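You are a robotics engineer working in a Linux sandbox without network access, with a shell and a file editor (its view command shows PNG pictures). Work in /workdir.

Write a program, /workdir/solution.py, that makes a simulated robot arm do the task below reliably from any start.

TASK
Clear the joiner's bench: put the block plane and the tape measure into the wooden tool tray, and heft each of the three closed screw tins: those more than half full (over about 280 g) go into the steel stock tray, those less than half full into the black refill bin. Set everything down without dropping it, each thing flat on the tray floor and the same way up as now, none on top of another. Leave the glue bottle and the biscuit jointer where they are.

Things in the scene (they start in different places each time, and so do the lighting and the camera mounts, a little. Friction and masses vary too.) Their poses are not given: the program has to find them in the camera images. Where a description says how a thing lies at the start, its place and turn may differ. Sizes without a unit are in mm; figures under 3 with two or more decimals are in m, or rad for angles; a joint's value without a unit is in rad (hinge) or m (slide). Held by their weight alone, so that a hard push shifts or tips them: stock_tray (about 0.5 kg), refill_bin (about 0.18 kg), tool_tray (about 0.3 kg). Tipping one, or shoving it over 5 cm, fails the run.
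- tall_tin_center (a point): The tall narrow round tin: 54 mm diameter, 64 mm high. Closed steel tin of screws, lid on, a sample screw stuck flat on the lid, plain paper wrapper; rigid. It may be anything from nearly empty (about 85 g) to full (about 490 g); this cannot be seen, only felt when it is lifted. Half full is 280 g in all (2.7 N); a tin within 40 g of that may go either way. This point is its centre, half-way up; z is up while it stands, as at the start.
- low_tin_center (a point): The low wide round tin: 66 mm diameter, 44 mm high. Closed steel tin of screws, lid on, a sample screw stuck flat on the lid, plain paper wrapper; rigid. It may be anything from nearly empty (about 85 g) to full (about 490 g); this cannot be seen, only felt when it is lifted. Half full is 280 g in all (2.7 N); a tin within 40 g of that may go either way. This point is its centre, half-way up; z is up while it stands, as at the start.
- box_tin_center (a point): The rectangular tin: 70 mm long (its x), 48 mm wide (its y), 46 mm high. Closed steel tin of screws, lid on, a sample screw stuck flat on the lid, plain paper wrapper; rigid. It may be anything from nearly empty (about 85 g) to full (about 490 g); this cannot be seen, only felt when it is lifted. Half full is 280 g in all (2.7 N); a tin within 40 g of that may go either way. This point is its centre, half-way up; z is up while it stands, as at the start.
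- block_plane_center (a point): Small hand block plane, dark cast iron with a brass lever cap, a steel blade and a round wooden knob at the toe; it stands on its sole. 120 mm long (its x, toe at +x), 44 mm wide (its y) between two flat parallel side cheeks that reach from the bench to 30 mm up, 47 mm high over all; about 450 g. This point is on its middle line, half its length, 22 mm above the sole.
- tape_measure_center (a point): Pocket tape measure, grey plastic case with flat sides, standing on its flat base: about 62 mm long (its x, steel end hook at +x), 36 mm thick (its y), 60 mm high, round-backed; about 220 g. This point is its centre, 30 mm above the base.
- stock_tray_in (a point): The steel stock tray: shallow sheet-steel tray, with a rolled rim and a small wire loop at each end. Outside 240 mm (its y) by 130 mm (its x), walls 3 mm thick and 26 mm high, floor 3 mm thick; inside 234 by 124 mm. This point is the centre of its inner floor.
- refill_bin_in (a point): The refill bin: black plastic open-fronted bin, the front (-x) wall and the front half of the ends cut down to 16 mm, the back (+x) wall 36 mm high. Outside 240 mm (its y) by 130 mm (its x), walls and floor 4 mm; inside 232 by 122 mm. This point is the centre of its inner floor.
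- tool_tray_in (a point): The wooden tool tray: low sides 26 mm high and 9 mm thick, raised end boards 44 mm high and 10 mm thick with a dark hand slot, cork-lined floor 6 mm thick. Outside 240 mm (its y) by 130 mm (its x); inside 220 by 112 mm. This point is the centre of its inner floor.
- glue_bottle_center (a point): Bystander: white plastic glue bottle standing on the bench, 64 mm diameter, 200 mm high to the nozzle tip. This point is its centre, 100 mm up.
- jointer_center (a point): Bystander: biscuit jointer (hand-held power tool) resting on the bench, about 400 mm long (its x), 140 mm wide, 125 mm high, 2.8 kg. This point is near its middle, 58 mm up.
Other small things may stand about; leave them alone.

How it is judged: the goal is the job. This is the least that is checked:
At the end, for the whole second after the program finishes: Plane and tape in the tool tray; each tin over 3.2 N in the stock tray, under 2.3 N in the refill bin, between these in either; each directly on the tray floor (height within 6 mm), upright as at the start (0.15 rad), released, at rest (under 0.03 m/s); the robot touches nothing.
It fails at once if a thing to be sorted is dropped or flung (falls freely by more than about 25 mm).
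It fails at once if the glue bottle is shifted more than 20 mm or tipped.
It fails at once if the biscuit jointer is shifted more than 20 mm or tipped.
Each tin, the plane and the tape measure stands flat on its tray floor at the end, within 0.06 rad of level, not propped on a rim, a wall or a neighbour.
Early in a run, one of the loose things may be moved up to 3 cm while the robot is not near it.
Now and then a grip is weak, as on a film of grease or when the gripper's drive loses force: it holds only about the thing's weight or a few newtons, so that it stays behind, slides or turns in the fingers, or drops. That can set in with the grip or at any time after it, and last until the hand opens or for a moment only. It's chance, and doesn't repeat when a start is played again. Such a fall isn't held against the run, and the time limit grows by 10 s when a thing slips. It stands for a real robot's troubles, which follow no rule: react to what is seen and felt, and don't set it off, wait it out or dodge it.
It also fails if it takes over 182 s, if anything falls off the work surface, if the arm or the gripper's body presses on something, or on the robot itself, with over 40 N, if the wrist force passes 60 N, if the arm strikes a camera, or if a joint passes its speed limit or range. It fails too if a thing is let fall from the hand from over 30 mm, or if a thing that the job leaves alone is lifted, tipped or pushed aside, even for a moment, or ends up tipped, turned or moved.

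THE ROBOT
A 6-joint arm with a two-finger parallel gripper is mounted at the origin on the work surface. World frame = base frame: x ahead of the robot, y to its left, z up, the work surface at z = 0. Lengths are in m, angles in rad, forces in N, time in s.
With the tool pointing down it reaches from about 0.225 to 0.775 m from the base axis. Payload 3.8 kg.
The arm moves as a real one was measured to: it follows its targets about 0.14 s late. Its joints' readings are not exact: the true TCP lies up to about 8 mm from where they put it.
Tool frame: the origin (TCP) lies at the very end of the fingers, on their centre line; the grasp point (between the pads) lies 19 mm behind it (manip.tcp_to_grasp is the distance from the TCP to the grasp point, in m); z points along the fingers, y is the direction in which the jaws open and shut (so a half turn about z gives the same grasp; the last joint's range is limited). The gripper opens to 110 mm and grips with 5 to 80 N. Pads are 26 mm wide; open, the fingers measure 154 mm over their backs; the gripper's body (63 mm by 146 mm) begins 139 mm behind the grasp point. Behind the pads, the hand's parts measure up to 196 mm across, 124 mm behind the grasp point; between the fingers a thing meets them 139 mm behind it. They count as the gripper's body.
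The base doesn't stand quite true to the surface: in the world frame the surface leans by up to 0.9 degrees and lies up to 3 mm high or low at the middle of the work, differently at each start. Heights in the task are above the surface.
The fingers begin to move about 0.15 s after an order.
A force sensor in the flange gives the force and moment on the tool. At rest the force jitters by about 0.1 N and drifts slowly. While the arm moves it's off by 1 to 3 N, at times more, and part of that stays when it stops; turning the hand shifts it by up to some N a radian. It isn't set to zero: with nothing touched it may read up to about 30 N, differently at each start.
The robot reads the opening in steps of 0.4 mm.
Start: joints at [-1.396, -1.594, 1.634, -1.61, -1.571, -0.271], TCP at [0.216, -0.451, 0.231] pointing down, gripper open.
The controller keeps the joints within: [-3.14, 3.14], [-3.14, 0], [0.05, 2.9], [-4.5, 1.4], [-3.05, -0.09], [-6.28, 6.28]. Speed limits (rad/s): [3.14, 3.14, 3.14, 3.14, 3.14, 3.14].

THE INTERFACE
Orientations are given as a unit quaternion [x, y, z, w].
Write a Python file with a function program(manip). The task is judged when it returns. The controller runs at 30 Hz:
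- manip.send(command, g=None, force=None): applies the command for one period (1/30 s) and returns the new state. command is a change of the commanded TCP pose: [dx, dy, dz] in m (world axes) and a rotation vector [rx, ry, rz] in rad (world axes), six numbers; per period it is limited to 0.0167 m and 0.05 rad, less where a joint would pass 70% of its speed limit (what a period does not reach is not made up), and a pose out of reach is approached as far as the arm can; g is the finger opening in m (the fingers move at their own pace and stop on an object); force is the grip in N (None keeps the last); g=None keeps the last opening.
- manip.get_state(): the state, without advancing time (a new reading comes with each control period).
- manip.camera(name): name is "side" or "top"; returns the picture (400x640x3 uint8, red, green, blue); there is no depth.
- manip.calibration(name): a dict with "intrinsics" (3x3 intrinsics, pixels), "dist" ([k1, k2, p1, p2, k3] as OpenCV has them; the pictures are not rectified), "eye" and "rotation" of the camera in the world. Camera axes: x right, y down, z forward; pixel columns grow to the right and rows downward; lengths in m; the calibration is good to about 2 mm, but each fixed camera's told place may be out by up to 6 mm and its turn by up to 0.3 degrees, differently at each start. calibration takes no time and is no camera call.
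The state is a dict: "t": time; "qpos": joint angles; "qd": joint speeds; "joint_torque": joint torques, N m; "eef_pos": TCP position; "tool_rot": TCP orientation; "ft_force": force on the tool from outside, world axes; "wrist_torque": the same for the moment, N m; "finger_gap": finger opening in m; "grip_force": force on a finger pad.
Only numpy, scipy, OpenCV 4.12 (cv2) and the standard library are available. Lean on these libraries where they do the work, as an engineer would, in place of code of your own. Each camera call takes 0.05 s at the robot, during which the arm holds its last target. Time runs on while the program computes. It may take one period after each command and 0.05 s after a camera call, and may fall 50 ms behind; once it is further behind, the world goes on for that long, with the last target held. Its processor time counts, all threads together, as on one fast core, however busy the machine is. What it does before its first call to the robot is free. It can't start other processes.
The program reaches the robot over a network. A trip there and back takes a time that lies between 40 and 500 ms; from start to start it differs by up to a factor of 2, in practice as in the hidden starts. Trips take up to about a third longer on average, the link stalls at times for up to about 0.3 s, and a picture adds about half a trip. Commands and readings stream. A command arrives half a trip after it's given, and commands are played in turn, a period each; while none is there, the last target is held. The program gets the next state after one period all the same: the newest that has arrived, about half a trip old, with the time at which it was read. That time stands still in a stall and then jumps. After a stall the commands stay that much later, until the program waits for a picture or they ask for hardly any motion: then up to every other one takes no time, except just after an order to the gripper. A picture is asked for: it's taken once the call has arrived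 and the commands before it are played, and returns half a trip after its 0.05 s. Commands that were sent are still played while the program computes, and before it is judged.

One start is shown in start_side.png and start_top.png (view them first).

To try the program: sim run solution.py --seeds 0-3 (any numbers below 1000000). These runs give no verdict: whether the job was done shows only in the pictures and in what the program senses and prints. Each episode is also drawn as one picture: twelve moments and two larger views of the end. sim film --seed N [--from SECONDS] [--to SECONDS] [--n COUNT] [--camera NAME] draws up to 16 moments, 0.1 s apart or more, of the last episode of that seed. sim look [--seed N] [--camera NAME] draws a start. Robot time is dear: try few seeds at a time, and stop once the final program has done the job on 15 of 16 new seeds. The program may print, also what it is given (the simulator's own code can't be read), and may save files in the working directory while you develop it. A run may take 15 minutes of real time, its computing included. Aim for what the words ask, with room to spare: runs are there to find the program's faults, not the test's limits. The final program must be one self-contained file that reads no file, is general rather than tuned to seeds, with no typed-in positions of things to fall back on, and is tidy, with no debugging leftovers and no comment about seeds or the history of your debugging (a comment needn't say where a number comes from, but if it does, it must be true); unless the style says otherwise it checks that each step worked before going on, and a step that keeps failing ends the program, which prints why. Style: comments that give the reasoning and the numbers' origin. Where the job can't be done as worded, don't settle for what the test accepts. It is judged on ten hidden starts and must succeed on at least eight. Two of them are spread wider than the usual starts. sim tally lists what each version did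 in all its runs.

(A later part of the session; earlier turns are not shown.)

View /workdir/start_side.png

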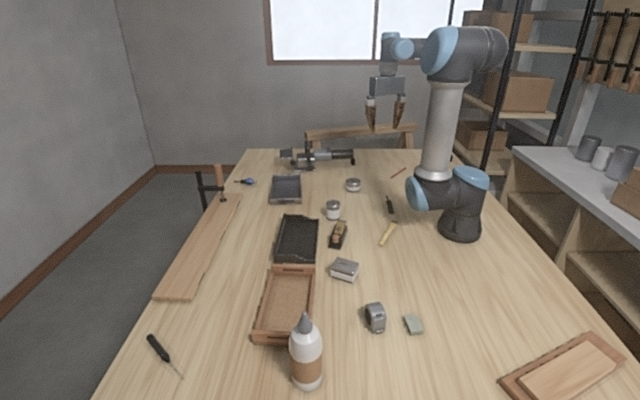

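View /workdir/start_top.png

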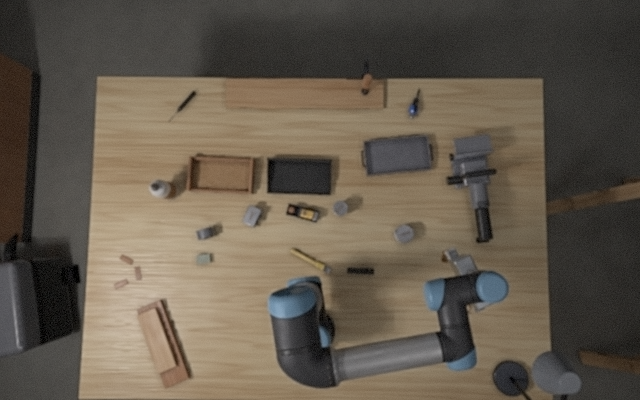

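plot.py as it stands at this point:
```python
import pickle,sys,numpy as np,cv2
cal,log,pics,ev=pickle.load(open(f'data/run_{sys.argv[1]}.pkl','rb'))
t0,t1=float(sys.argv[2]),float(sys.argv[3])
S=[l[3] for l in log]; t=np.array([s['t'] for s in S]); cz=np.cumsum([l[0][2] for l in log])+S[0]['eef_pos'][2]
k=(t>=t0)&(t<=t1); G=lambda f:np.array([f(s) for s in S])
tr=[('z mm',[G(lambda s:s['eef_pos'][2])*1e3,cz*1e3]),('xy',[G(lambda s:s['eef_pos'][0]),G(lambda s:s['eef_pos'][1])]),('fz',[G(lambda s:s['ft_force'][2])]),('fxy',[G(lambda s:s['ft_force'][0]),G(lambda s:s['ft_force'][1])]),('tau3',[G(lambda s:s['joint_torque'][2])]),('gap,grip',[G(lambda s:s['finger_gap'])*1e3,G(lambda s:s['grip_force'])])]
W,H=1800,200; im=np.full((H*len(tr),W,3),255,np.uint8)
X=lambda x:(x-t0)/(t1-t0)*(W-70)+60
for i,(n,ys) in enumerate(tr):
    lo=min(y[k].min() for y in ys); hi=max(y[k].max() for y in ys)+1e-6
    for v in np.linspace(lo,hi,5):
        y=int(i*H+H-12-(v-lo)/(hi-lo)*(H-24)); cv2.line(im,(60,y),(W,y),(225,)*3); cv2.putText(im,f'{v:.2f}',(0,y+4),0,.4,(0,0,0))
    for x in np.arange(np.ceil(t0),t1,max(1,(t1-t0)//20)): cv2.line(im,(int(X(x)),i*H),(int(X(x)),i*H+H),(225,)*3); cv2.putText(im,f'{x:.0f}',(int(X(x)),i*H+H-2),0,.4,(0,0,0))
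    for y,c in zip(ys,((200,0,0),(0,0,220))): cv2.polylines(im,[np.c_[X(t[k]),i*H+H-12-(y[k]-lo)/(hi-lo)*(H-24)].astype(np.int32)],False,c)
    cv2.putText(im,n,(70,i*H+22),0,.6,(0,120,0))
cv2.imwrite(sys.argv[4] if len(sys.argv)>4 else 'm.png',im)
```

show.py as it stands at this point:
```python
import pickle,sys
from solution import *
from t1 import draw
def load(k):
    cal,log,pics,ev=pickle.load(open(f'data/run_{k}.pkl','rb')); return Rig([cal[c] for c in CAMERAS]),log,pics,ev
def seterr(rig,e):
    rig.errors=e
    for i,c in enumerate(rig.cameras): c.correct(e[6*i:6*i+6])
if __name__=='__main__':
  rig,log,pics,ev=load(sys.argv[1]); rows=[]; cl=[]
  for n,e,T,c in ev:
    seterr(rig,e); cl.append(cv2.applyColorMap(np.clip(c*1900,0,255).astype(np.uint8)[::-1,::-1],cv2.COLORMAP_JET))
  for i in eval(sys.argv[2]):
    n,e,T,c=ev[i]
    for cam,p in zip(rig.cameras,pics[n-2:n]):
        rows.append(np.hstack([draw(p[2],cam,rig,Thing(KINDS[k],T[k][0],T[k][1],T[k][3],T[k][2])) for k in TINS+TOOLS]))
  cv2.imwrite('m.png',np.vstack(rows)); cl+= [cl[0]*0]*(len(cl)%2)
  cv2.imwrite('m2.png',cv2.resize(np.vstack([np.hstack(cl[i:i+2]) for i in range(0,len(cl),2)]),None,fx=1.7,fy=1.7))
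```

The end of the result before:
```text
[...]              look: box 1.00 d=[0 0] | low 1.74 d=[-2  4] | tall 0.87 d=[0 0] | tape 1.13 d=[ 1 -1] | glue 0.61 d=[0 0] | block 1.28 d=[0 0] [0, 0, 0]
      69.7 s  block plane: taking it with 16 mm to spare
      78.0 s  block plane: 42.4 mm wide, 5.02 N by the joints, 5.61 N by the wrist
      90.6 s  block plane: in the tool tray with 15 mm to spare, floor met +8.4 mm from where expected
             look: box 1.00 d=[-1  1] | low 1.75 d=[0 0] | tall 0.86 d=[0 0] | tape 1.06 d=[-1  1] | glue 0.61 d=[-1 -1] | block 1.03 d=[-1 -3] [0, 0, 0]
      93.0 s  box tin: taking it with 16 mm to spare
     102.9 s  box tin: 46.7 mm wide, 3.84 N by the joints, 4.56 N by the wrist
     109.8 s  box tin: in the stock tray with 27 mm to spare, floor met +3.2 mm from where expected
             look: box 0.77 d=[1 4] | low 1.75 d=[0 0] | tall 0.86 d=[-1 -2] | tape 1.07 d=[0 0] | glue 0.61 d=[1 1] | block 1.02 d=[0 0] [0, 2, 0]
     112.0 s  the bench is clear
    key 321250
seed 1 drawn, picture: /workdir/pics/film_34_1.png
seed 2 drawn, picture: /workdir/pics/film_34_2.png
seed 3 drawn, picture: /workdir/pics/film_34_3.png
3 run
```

```bash
cd /workdir; python3 plot.py 346438 33 53 a.png; python3 plot.py 330502 68 86 b.png; python3 plot.py 321250 70 92 c.png
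python3 - <<E
import cv2,numpy as np
cv2.imwrite('m3.png',np.vstack([cv2.imread(f)[np.r_[0:200,400:600,1000:1200]] for f in('a.png','b.png','c.png')]))
E
for k in 346438 330502 321250; do python3 show.py $k "[-1]"; mv m.png $k.png; done; python3 -c "
import cv2,numpy as np
cv2.imwrite('m.png',np.vstack([cv2.imread(f'{k}.png') for k in (346438,330502,321250)]))"; rm 3*.png
```

View /workdir/m3.png

View /workdir/m.png

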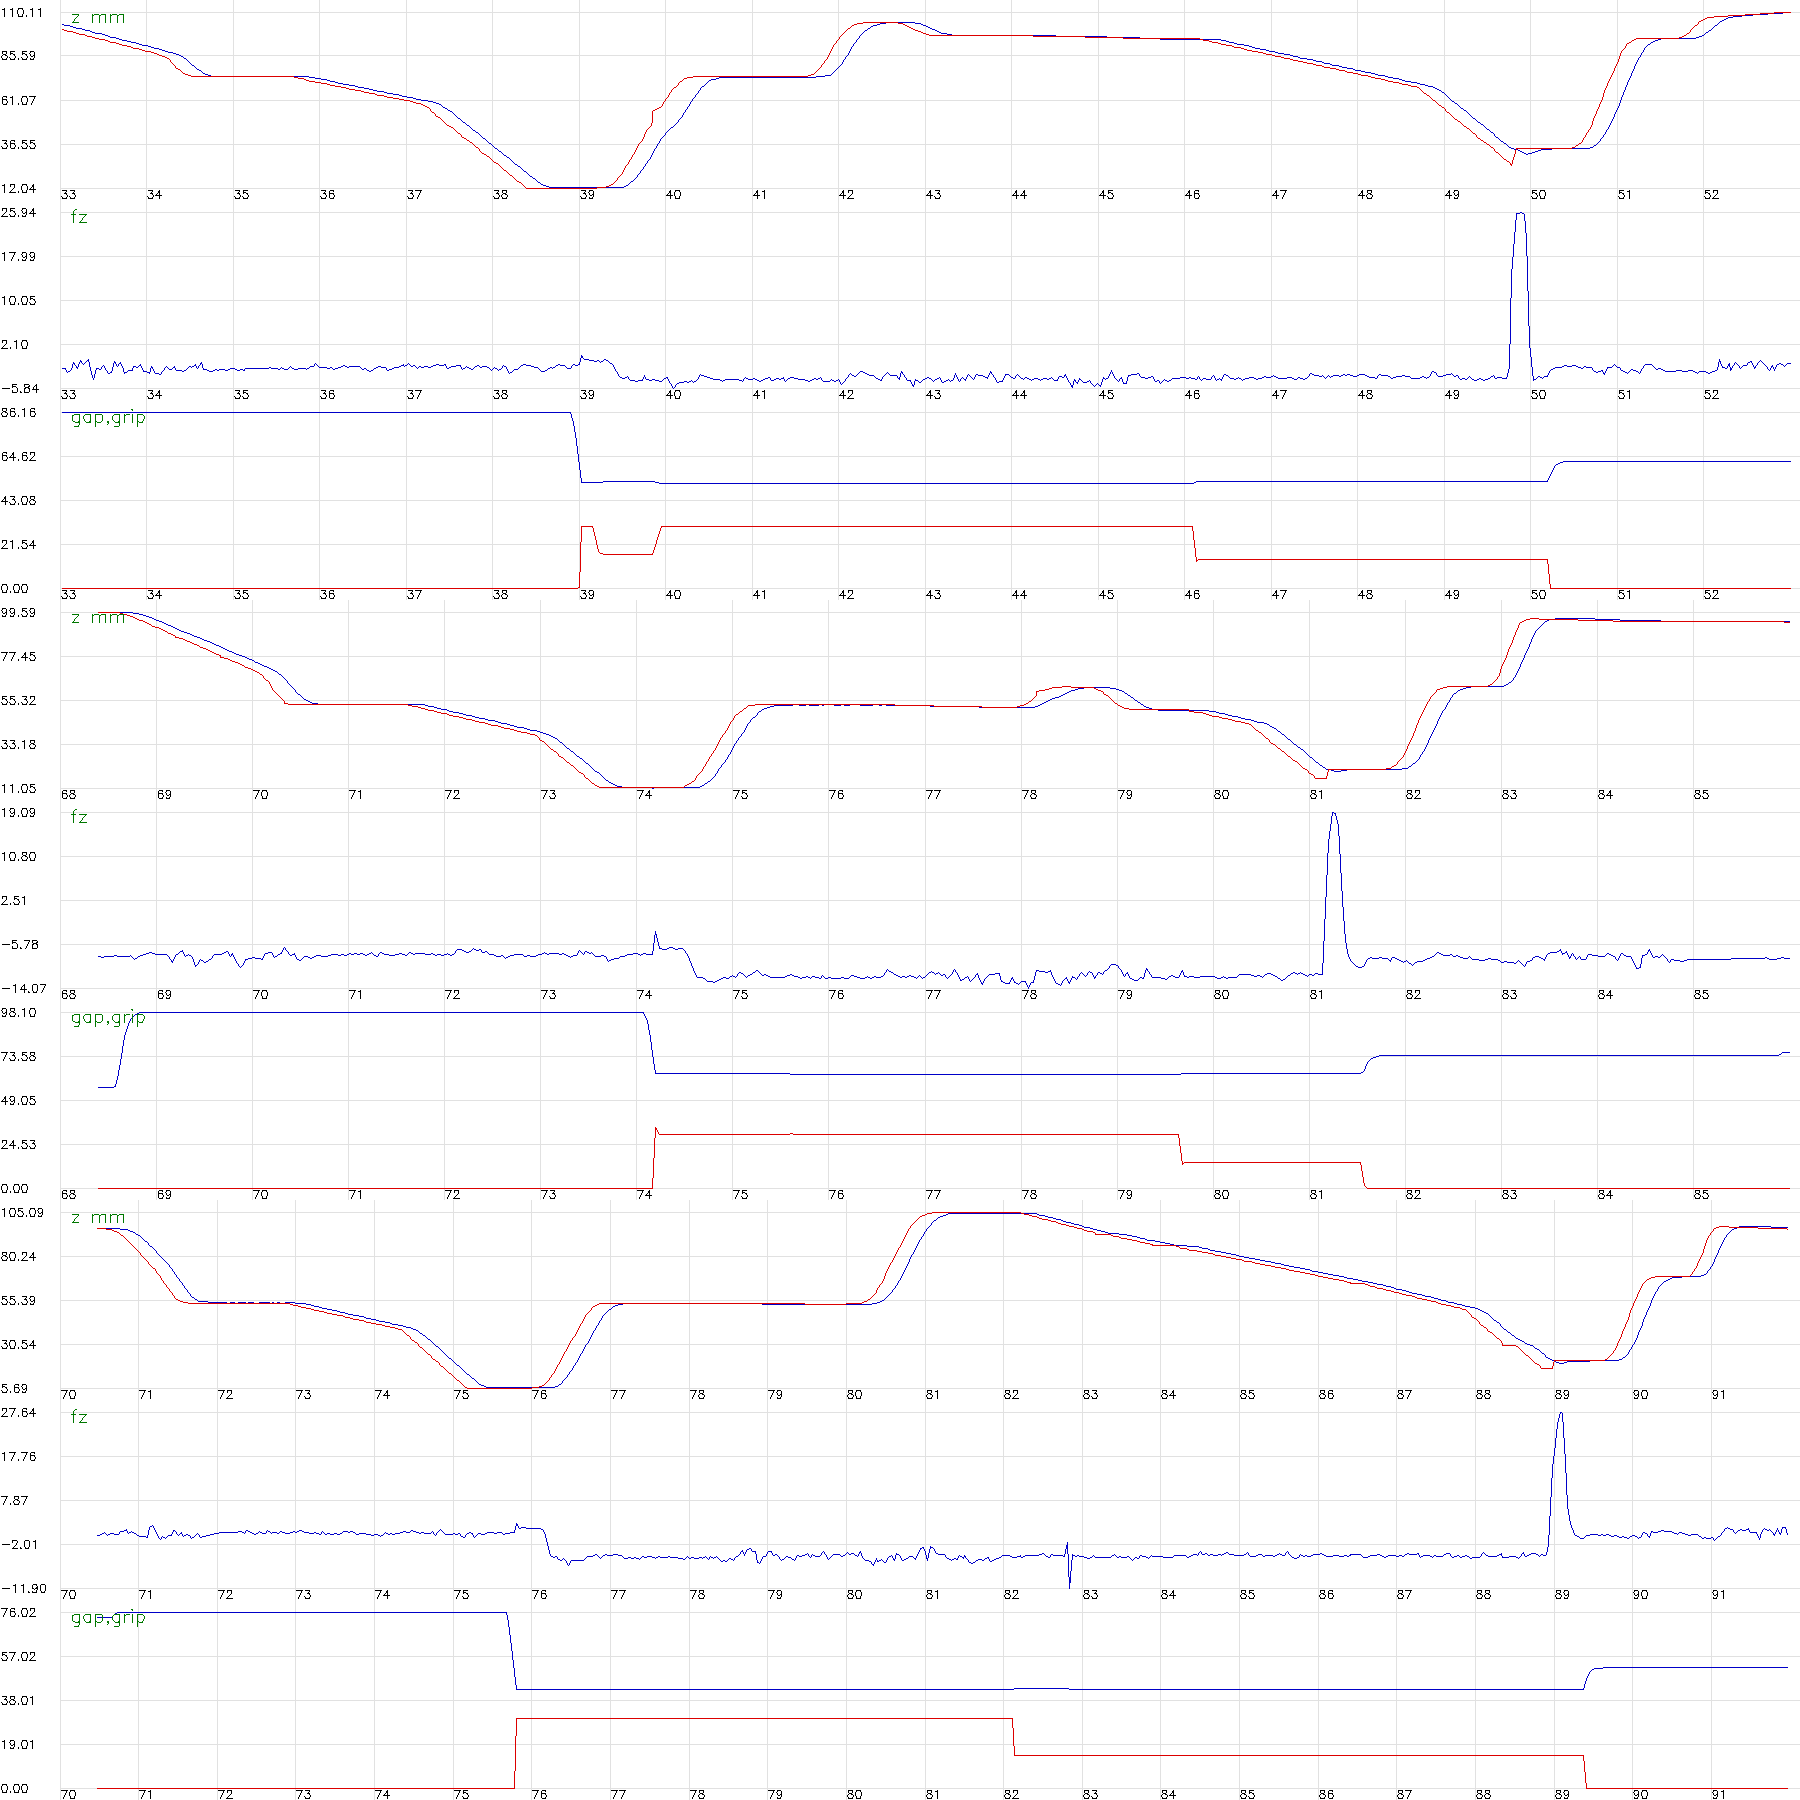

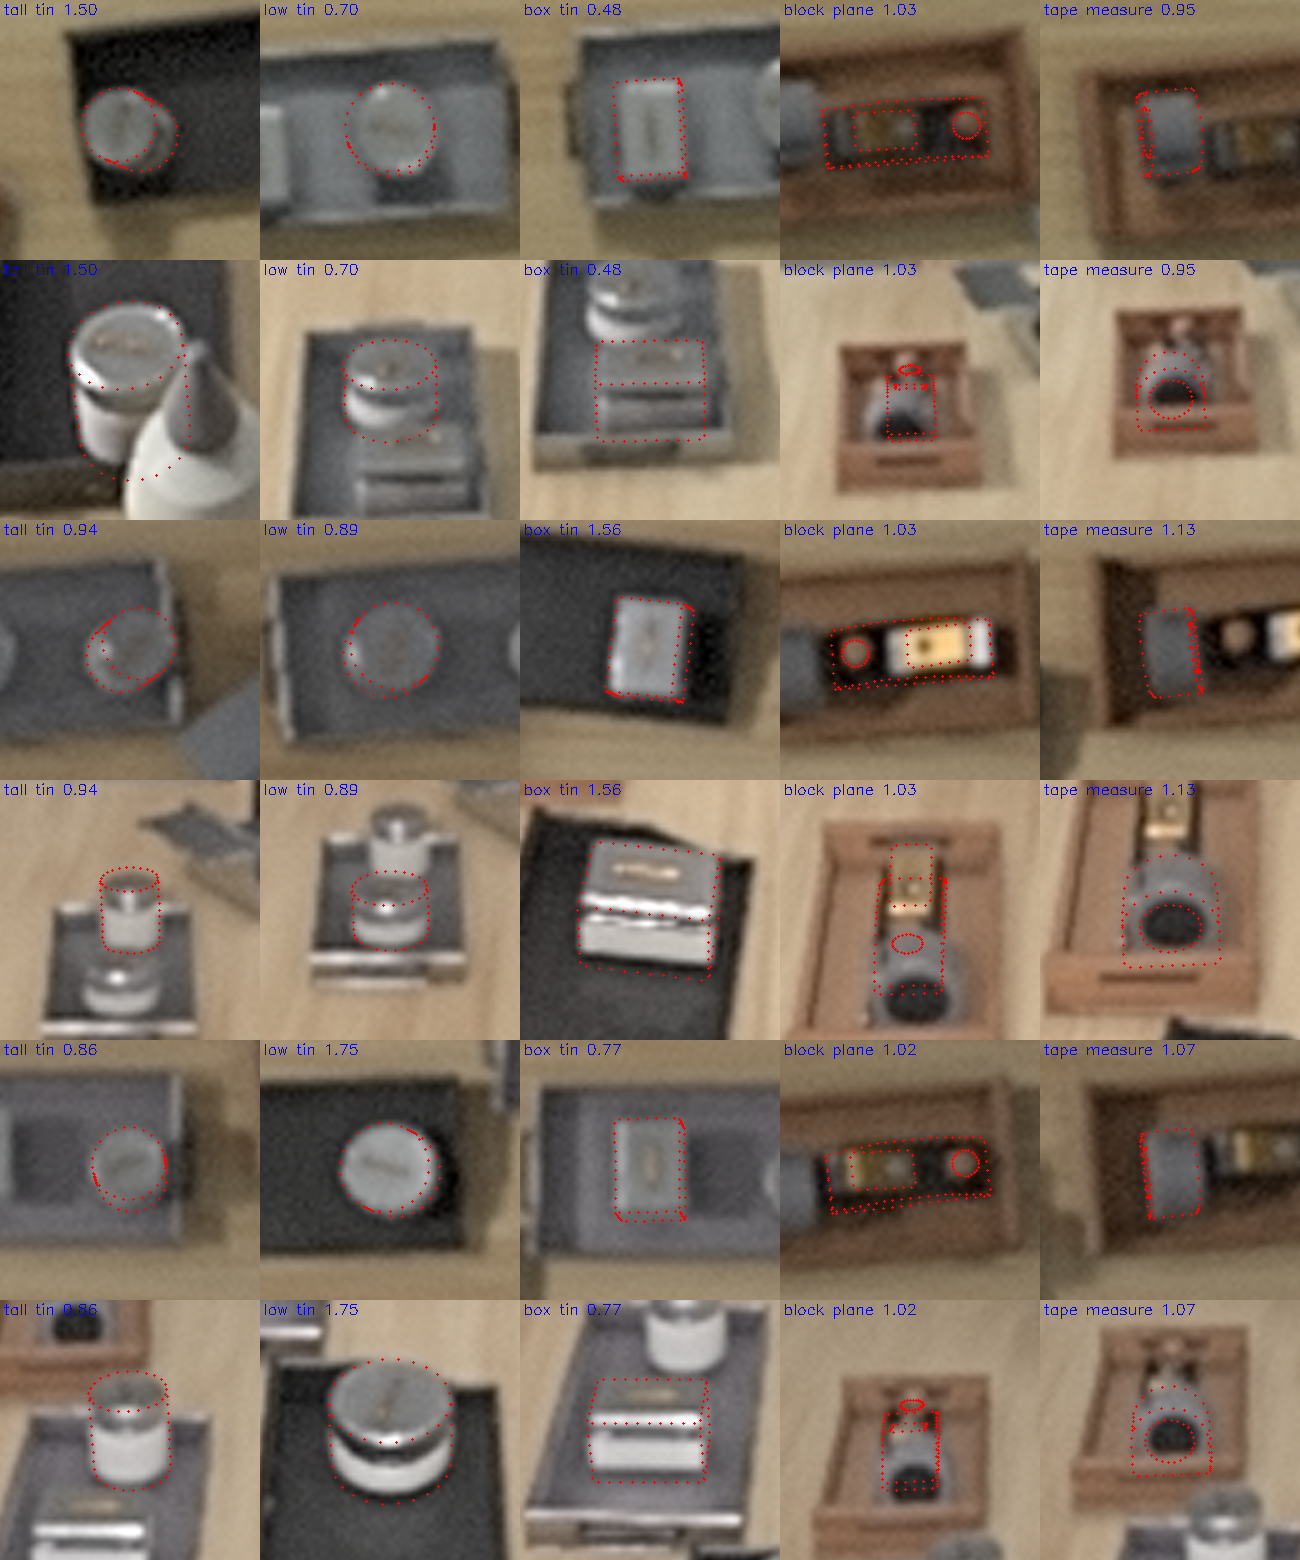

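```bash
cd /workdir; cat > bias.py <<'E'
from show import *
np.set_printoptions(precision=1,suppress=True,linewidth=160)
ALL=[]
for k in sys.argv[1:]:
    rig,log,pics,ev=load(k); seterr(rig,ev[0][1]); print(k,rig.errors/rig.SPREAD)
    V=lambda n:[View(c,p[2]) for c,p in zip(rig.cameras,pics[n-2:n])]
    ref=V(ev[0][0])
    for a,b in zip(ev,ev[1:]):
        seg=log[pics[a[0]-1][1]:pics[b[0]-1][1]]
        rel=[l[3] for l in seg if l[1] and l[2]==LANDING_GRIP]
        if not rel: continue
        st=rel[-1]; xy=rig.where(st['eef_pos'])[0]; jaw=Rotation.from_quat(st['tool_rot']).as_matrix()[:2,1]
        n=min(TINS+TOOLS,key=lambda n:np.linalg.norm(b[2][n][0]-xy)); T=b[2][n]
        ch=[v.since(o) for v,o in zip(V(b[0]),ref)]; t=Thing(KINDS[n],xy,T[1],0,T[2])
        f=[fit(rig,v,t,.012,.05) for v in (ch[:1],ch[1:],ch)]
        t0=Thing(KINDS[n],*a[2][n][:2]); p=(fit(rig,V(a[0])[:1],t0,.008,.05).xy-t0.xy)*1e3
        print(f'  {n:13}',xy.round(2)*100,'jaw',np.abs(jaw),*[((g.xy-xy)*1e3,round(float(g.score),2)) for g in f],'bench top-joint',p)
        if f[0].score>.7: ALL.append(np.r_[(f[0].xy-xy)*1e3,p])
print(np.mean(ALL,0),np.std(ALL,0))
E
python3 bias.py 341849 346438 330502 321250 | sed 's/array//g'
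```

```text
341849 [-0.7 -0.4  0.4 -0.4  1.2  1.  -0.2 -0.5 -0.5 -0.9 -1.4 -1.2  0.1  0.2  1.7 -0.9  0.5 -0.1  0.2  0.3 -0.5  0.1 -0. ]
346438 [ 0.6 -1.4  0.5 -1.6 -0.  -0.2 -1.2 -1.3 -0.7 -0.1 -1.4  0.   0.2 -1.9  0.3 -0.5  0.5 -0.   0.  -0.2 -0.1 -0.1  0.4]
  tape measure  [ 56. -35.] jaw [0.1 1. ] (([5.4, 3.1]), 1.41) (([ 3.9, -8.6]), 0.99) (([4.7, 2.7]), 1.17) bench top-joint [0. 0.]
  tall tin      [59. 43.] jaw [1.  0.1] (([-0.8,  2.7]), 1.81) (([-3.1, -1.2]), 1.32) (([-2.7, -0.4]), 1.49) bench top-joint [-0.4  0. ]
  box tin       [53.  9.] jaw [0.1 1. ] (([1.2, 4.3]), 0.63) (([-1.6, 12.9]), 0.37) (([1.2, 5.8]), 0.47) bench top-joint [0.  0.4]
  low tin       [54. -1.] jaw [0.1 1. ] (([2.7, 3.1]), 0.57) (([-1.6,  9. ]), 0.89) (([0. , 8.2]), 0.69) bench top-joint [0.4 0.8]
  block plane   [ 56. -44.] jaw [1.  0.1] (([-3.5,  2.7]), 1.1) (([0. , 4.3]), 1.06) (([-3.1,  3.5]), 1.03) bench top-joint [-0.4  0. ]
330502 [-1.1 -0.1  0.7 -0.1  1.1 -0.5 -1.6 -0.9 -0.  -0.9  0.6 -0.7 -0.6  0.5  1.  -0.   0.7  0.2 -0.2  0.1 -0.1 -0.2 -0.3]
  tall tin      [ 63. -40.] jaw [1.  0.1] (([0.8, 0.4]), 1.03) (([ 2.7, -7.4]), 1.1) (([ 0.8, -0.4]), 1.02) bench top-joint [0.8 0. ]
  tape measure  [60. 17.] jaw [0.1 1. ] (([1.5, 6.6]), 1.35) (([-0.4, -3.5]), 1.17) (([-0.4,  5.4]), 1.19) bench top-joint [ 0.  -0.4]
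  box tin       [51. 33.] jaw [0.1 1. ] (([2.3, 6.6]), 1.92) (([ 0. , -3.5]), 1.94) (([0.4, 3.9]), 1.56) bench top-joint [0. 0.]
  low tin       [ 63. -29.] jaw [0.1 1. ] (([-2.3,  3.1]), 0.89) (([ 1.6, -4.7]), 1.03) (([-0.8,  2.3]), 0.89) bench top-joint [0.  0.4]
  block plane   [61.  8.] jaw [1.  0.1] (([-3.5,  4.6]), 1.23) (([  0. , -10.9]), 0.89) (([  0. , -14.9]), 1.09) bench top-joint [-0.4  0. ]
321250 [-0.3  0.6  0.5  0.8  0.1 -0.1 -0.1 -1.5 -0.7  0.8  0.1  0.2 -0.4  0.5  0.4 -0.4  0.7  0.8  0.1 -0.1 -0.3 -0.2 -0.3]
  tape measure  [ 67. -14.] jaw [0.1 1. ] (([2.7, 5.9]), 1.46) (([ 2. , -8.2]), 1.0) (([1.2, 4.7]), 1.15) bench top-joint [-3.8 -1.5]
  tall tin      [61.  3.] jaw [1. 0.] (([-3.5,  1.9]), 0.69) (([ 0. , -8.2]), 1.45) (([ -0.4, -11.3]), 0.91) bench top-joint [1.2 0. ]
  low tin       [50. 30.] jaw [1. 0.] (([-1.2,  4.7]), 1.98) (([-2. , -2.3]), 1.65) (([-1.2,  3.9]), 1.74) bench top-joint [0.4 0.4]
  block plane   [ 69. -23.] jaw [1.  0.1] (([-1.5, -3.1]), 1.3) (([-10.9,  15.3]), 0.97) (([-1.6, -3.1]), 1.03) bench top-joint [-0.8 -0.8]
  box tin       [61. 14.] jaw [0. 1.] (([0.4, 4.3]), 0.82) (([ 2.7, -6.5]), 1.16) (([0.4, 4.3]), 0.78) bench top-joint [-0.4 -0.8]
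[ 0.   3.5 -0.4 -0.2] [2.6 2.6 1.1 0.5]
```

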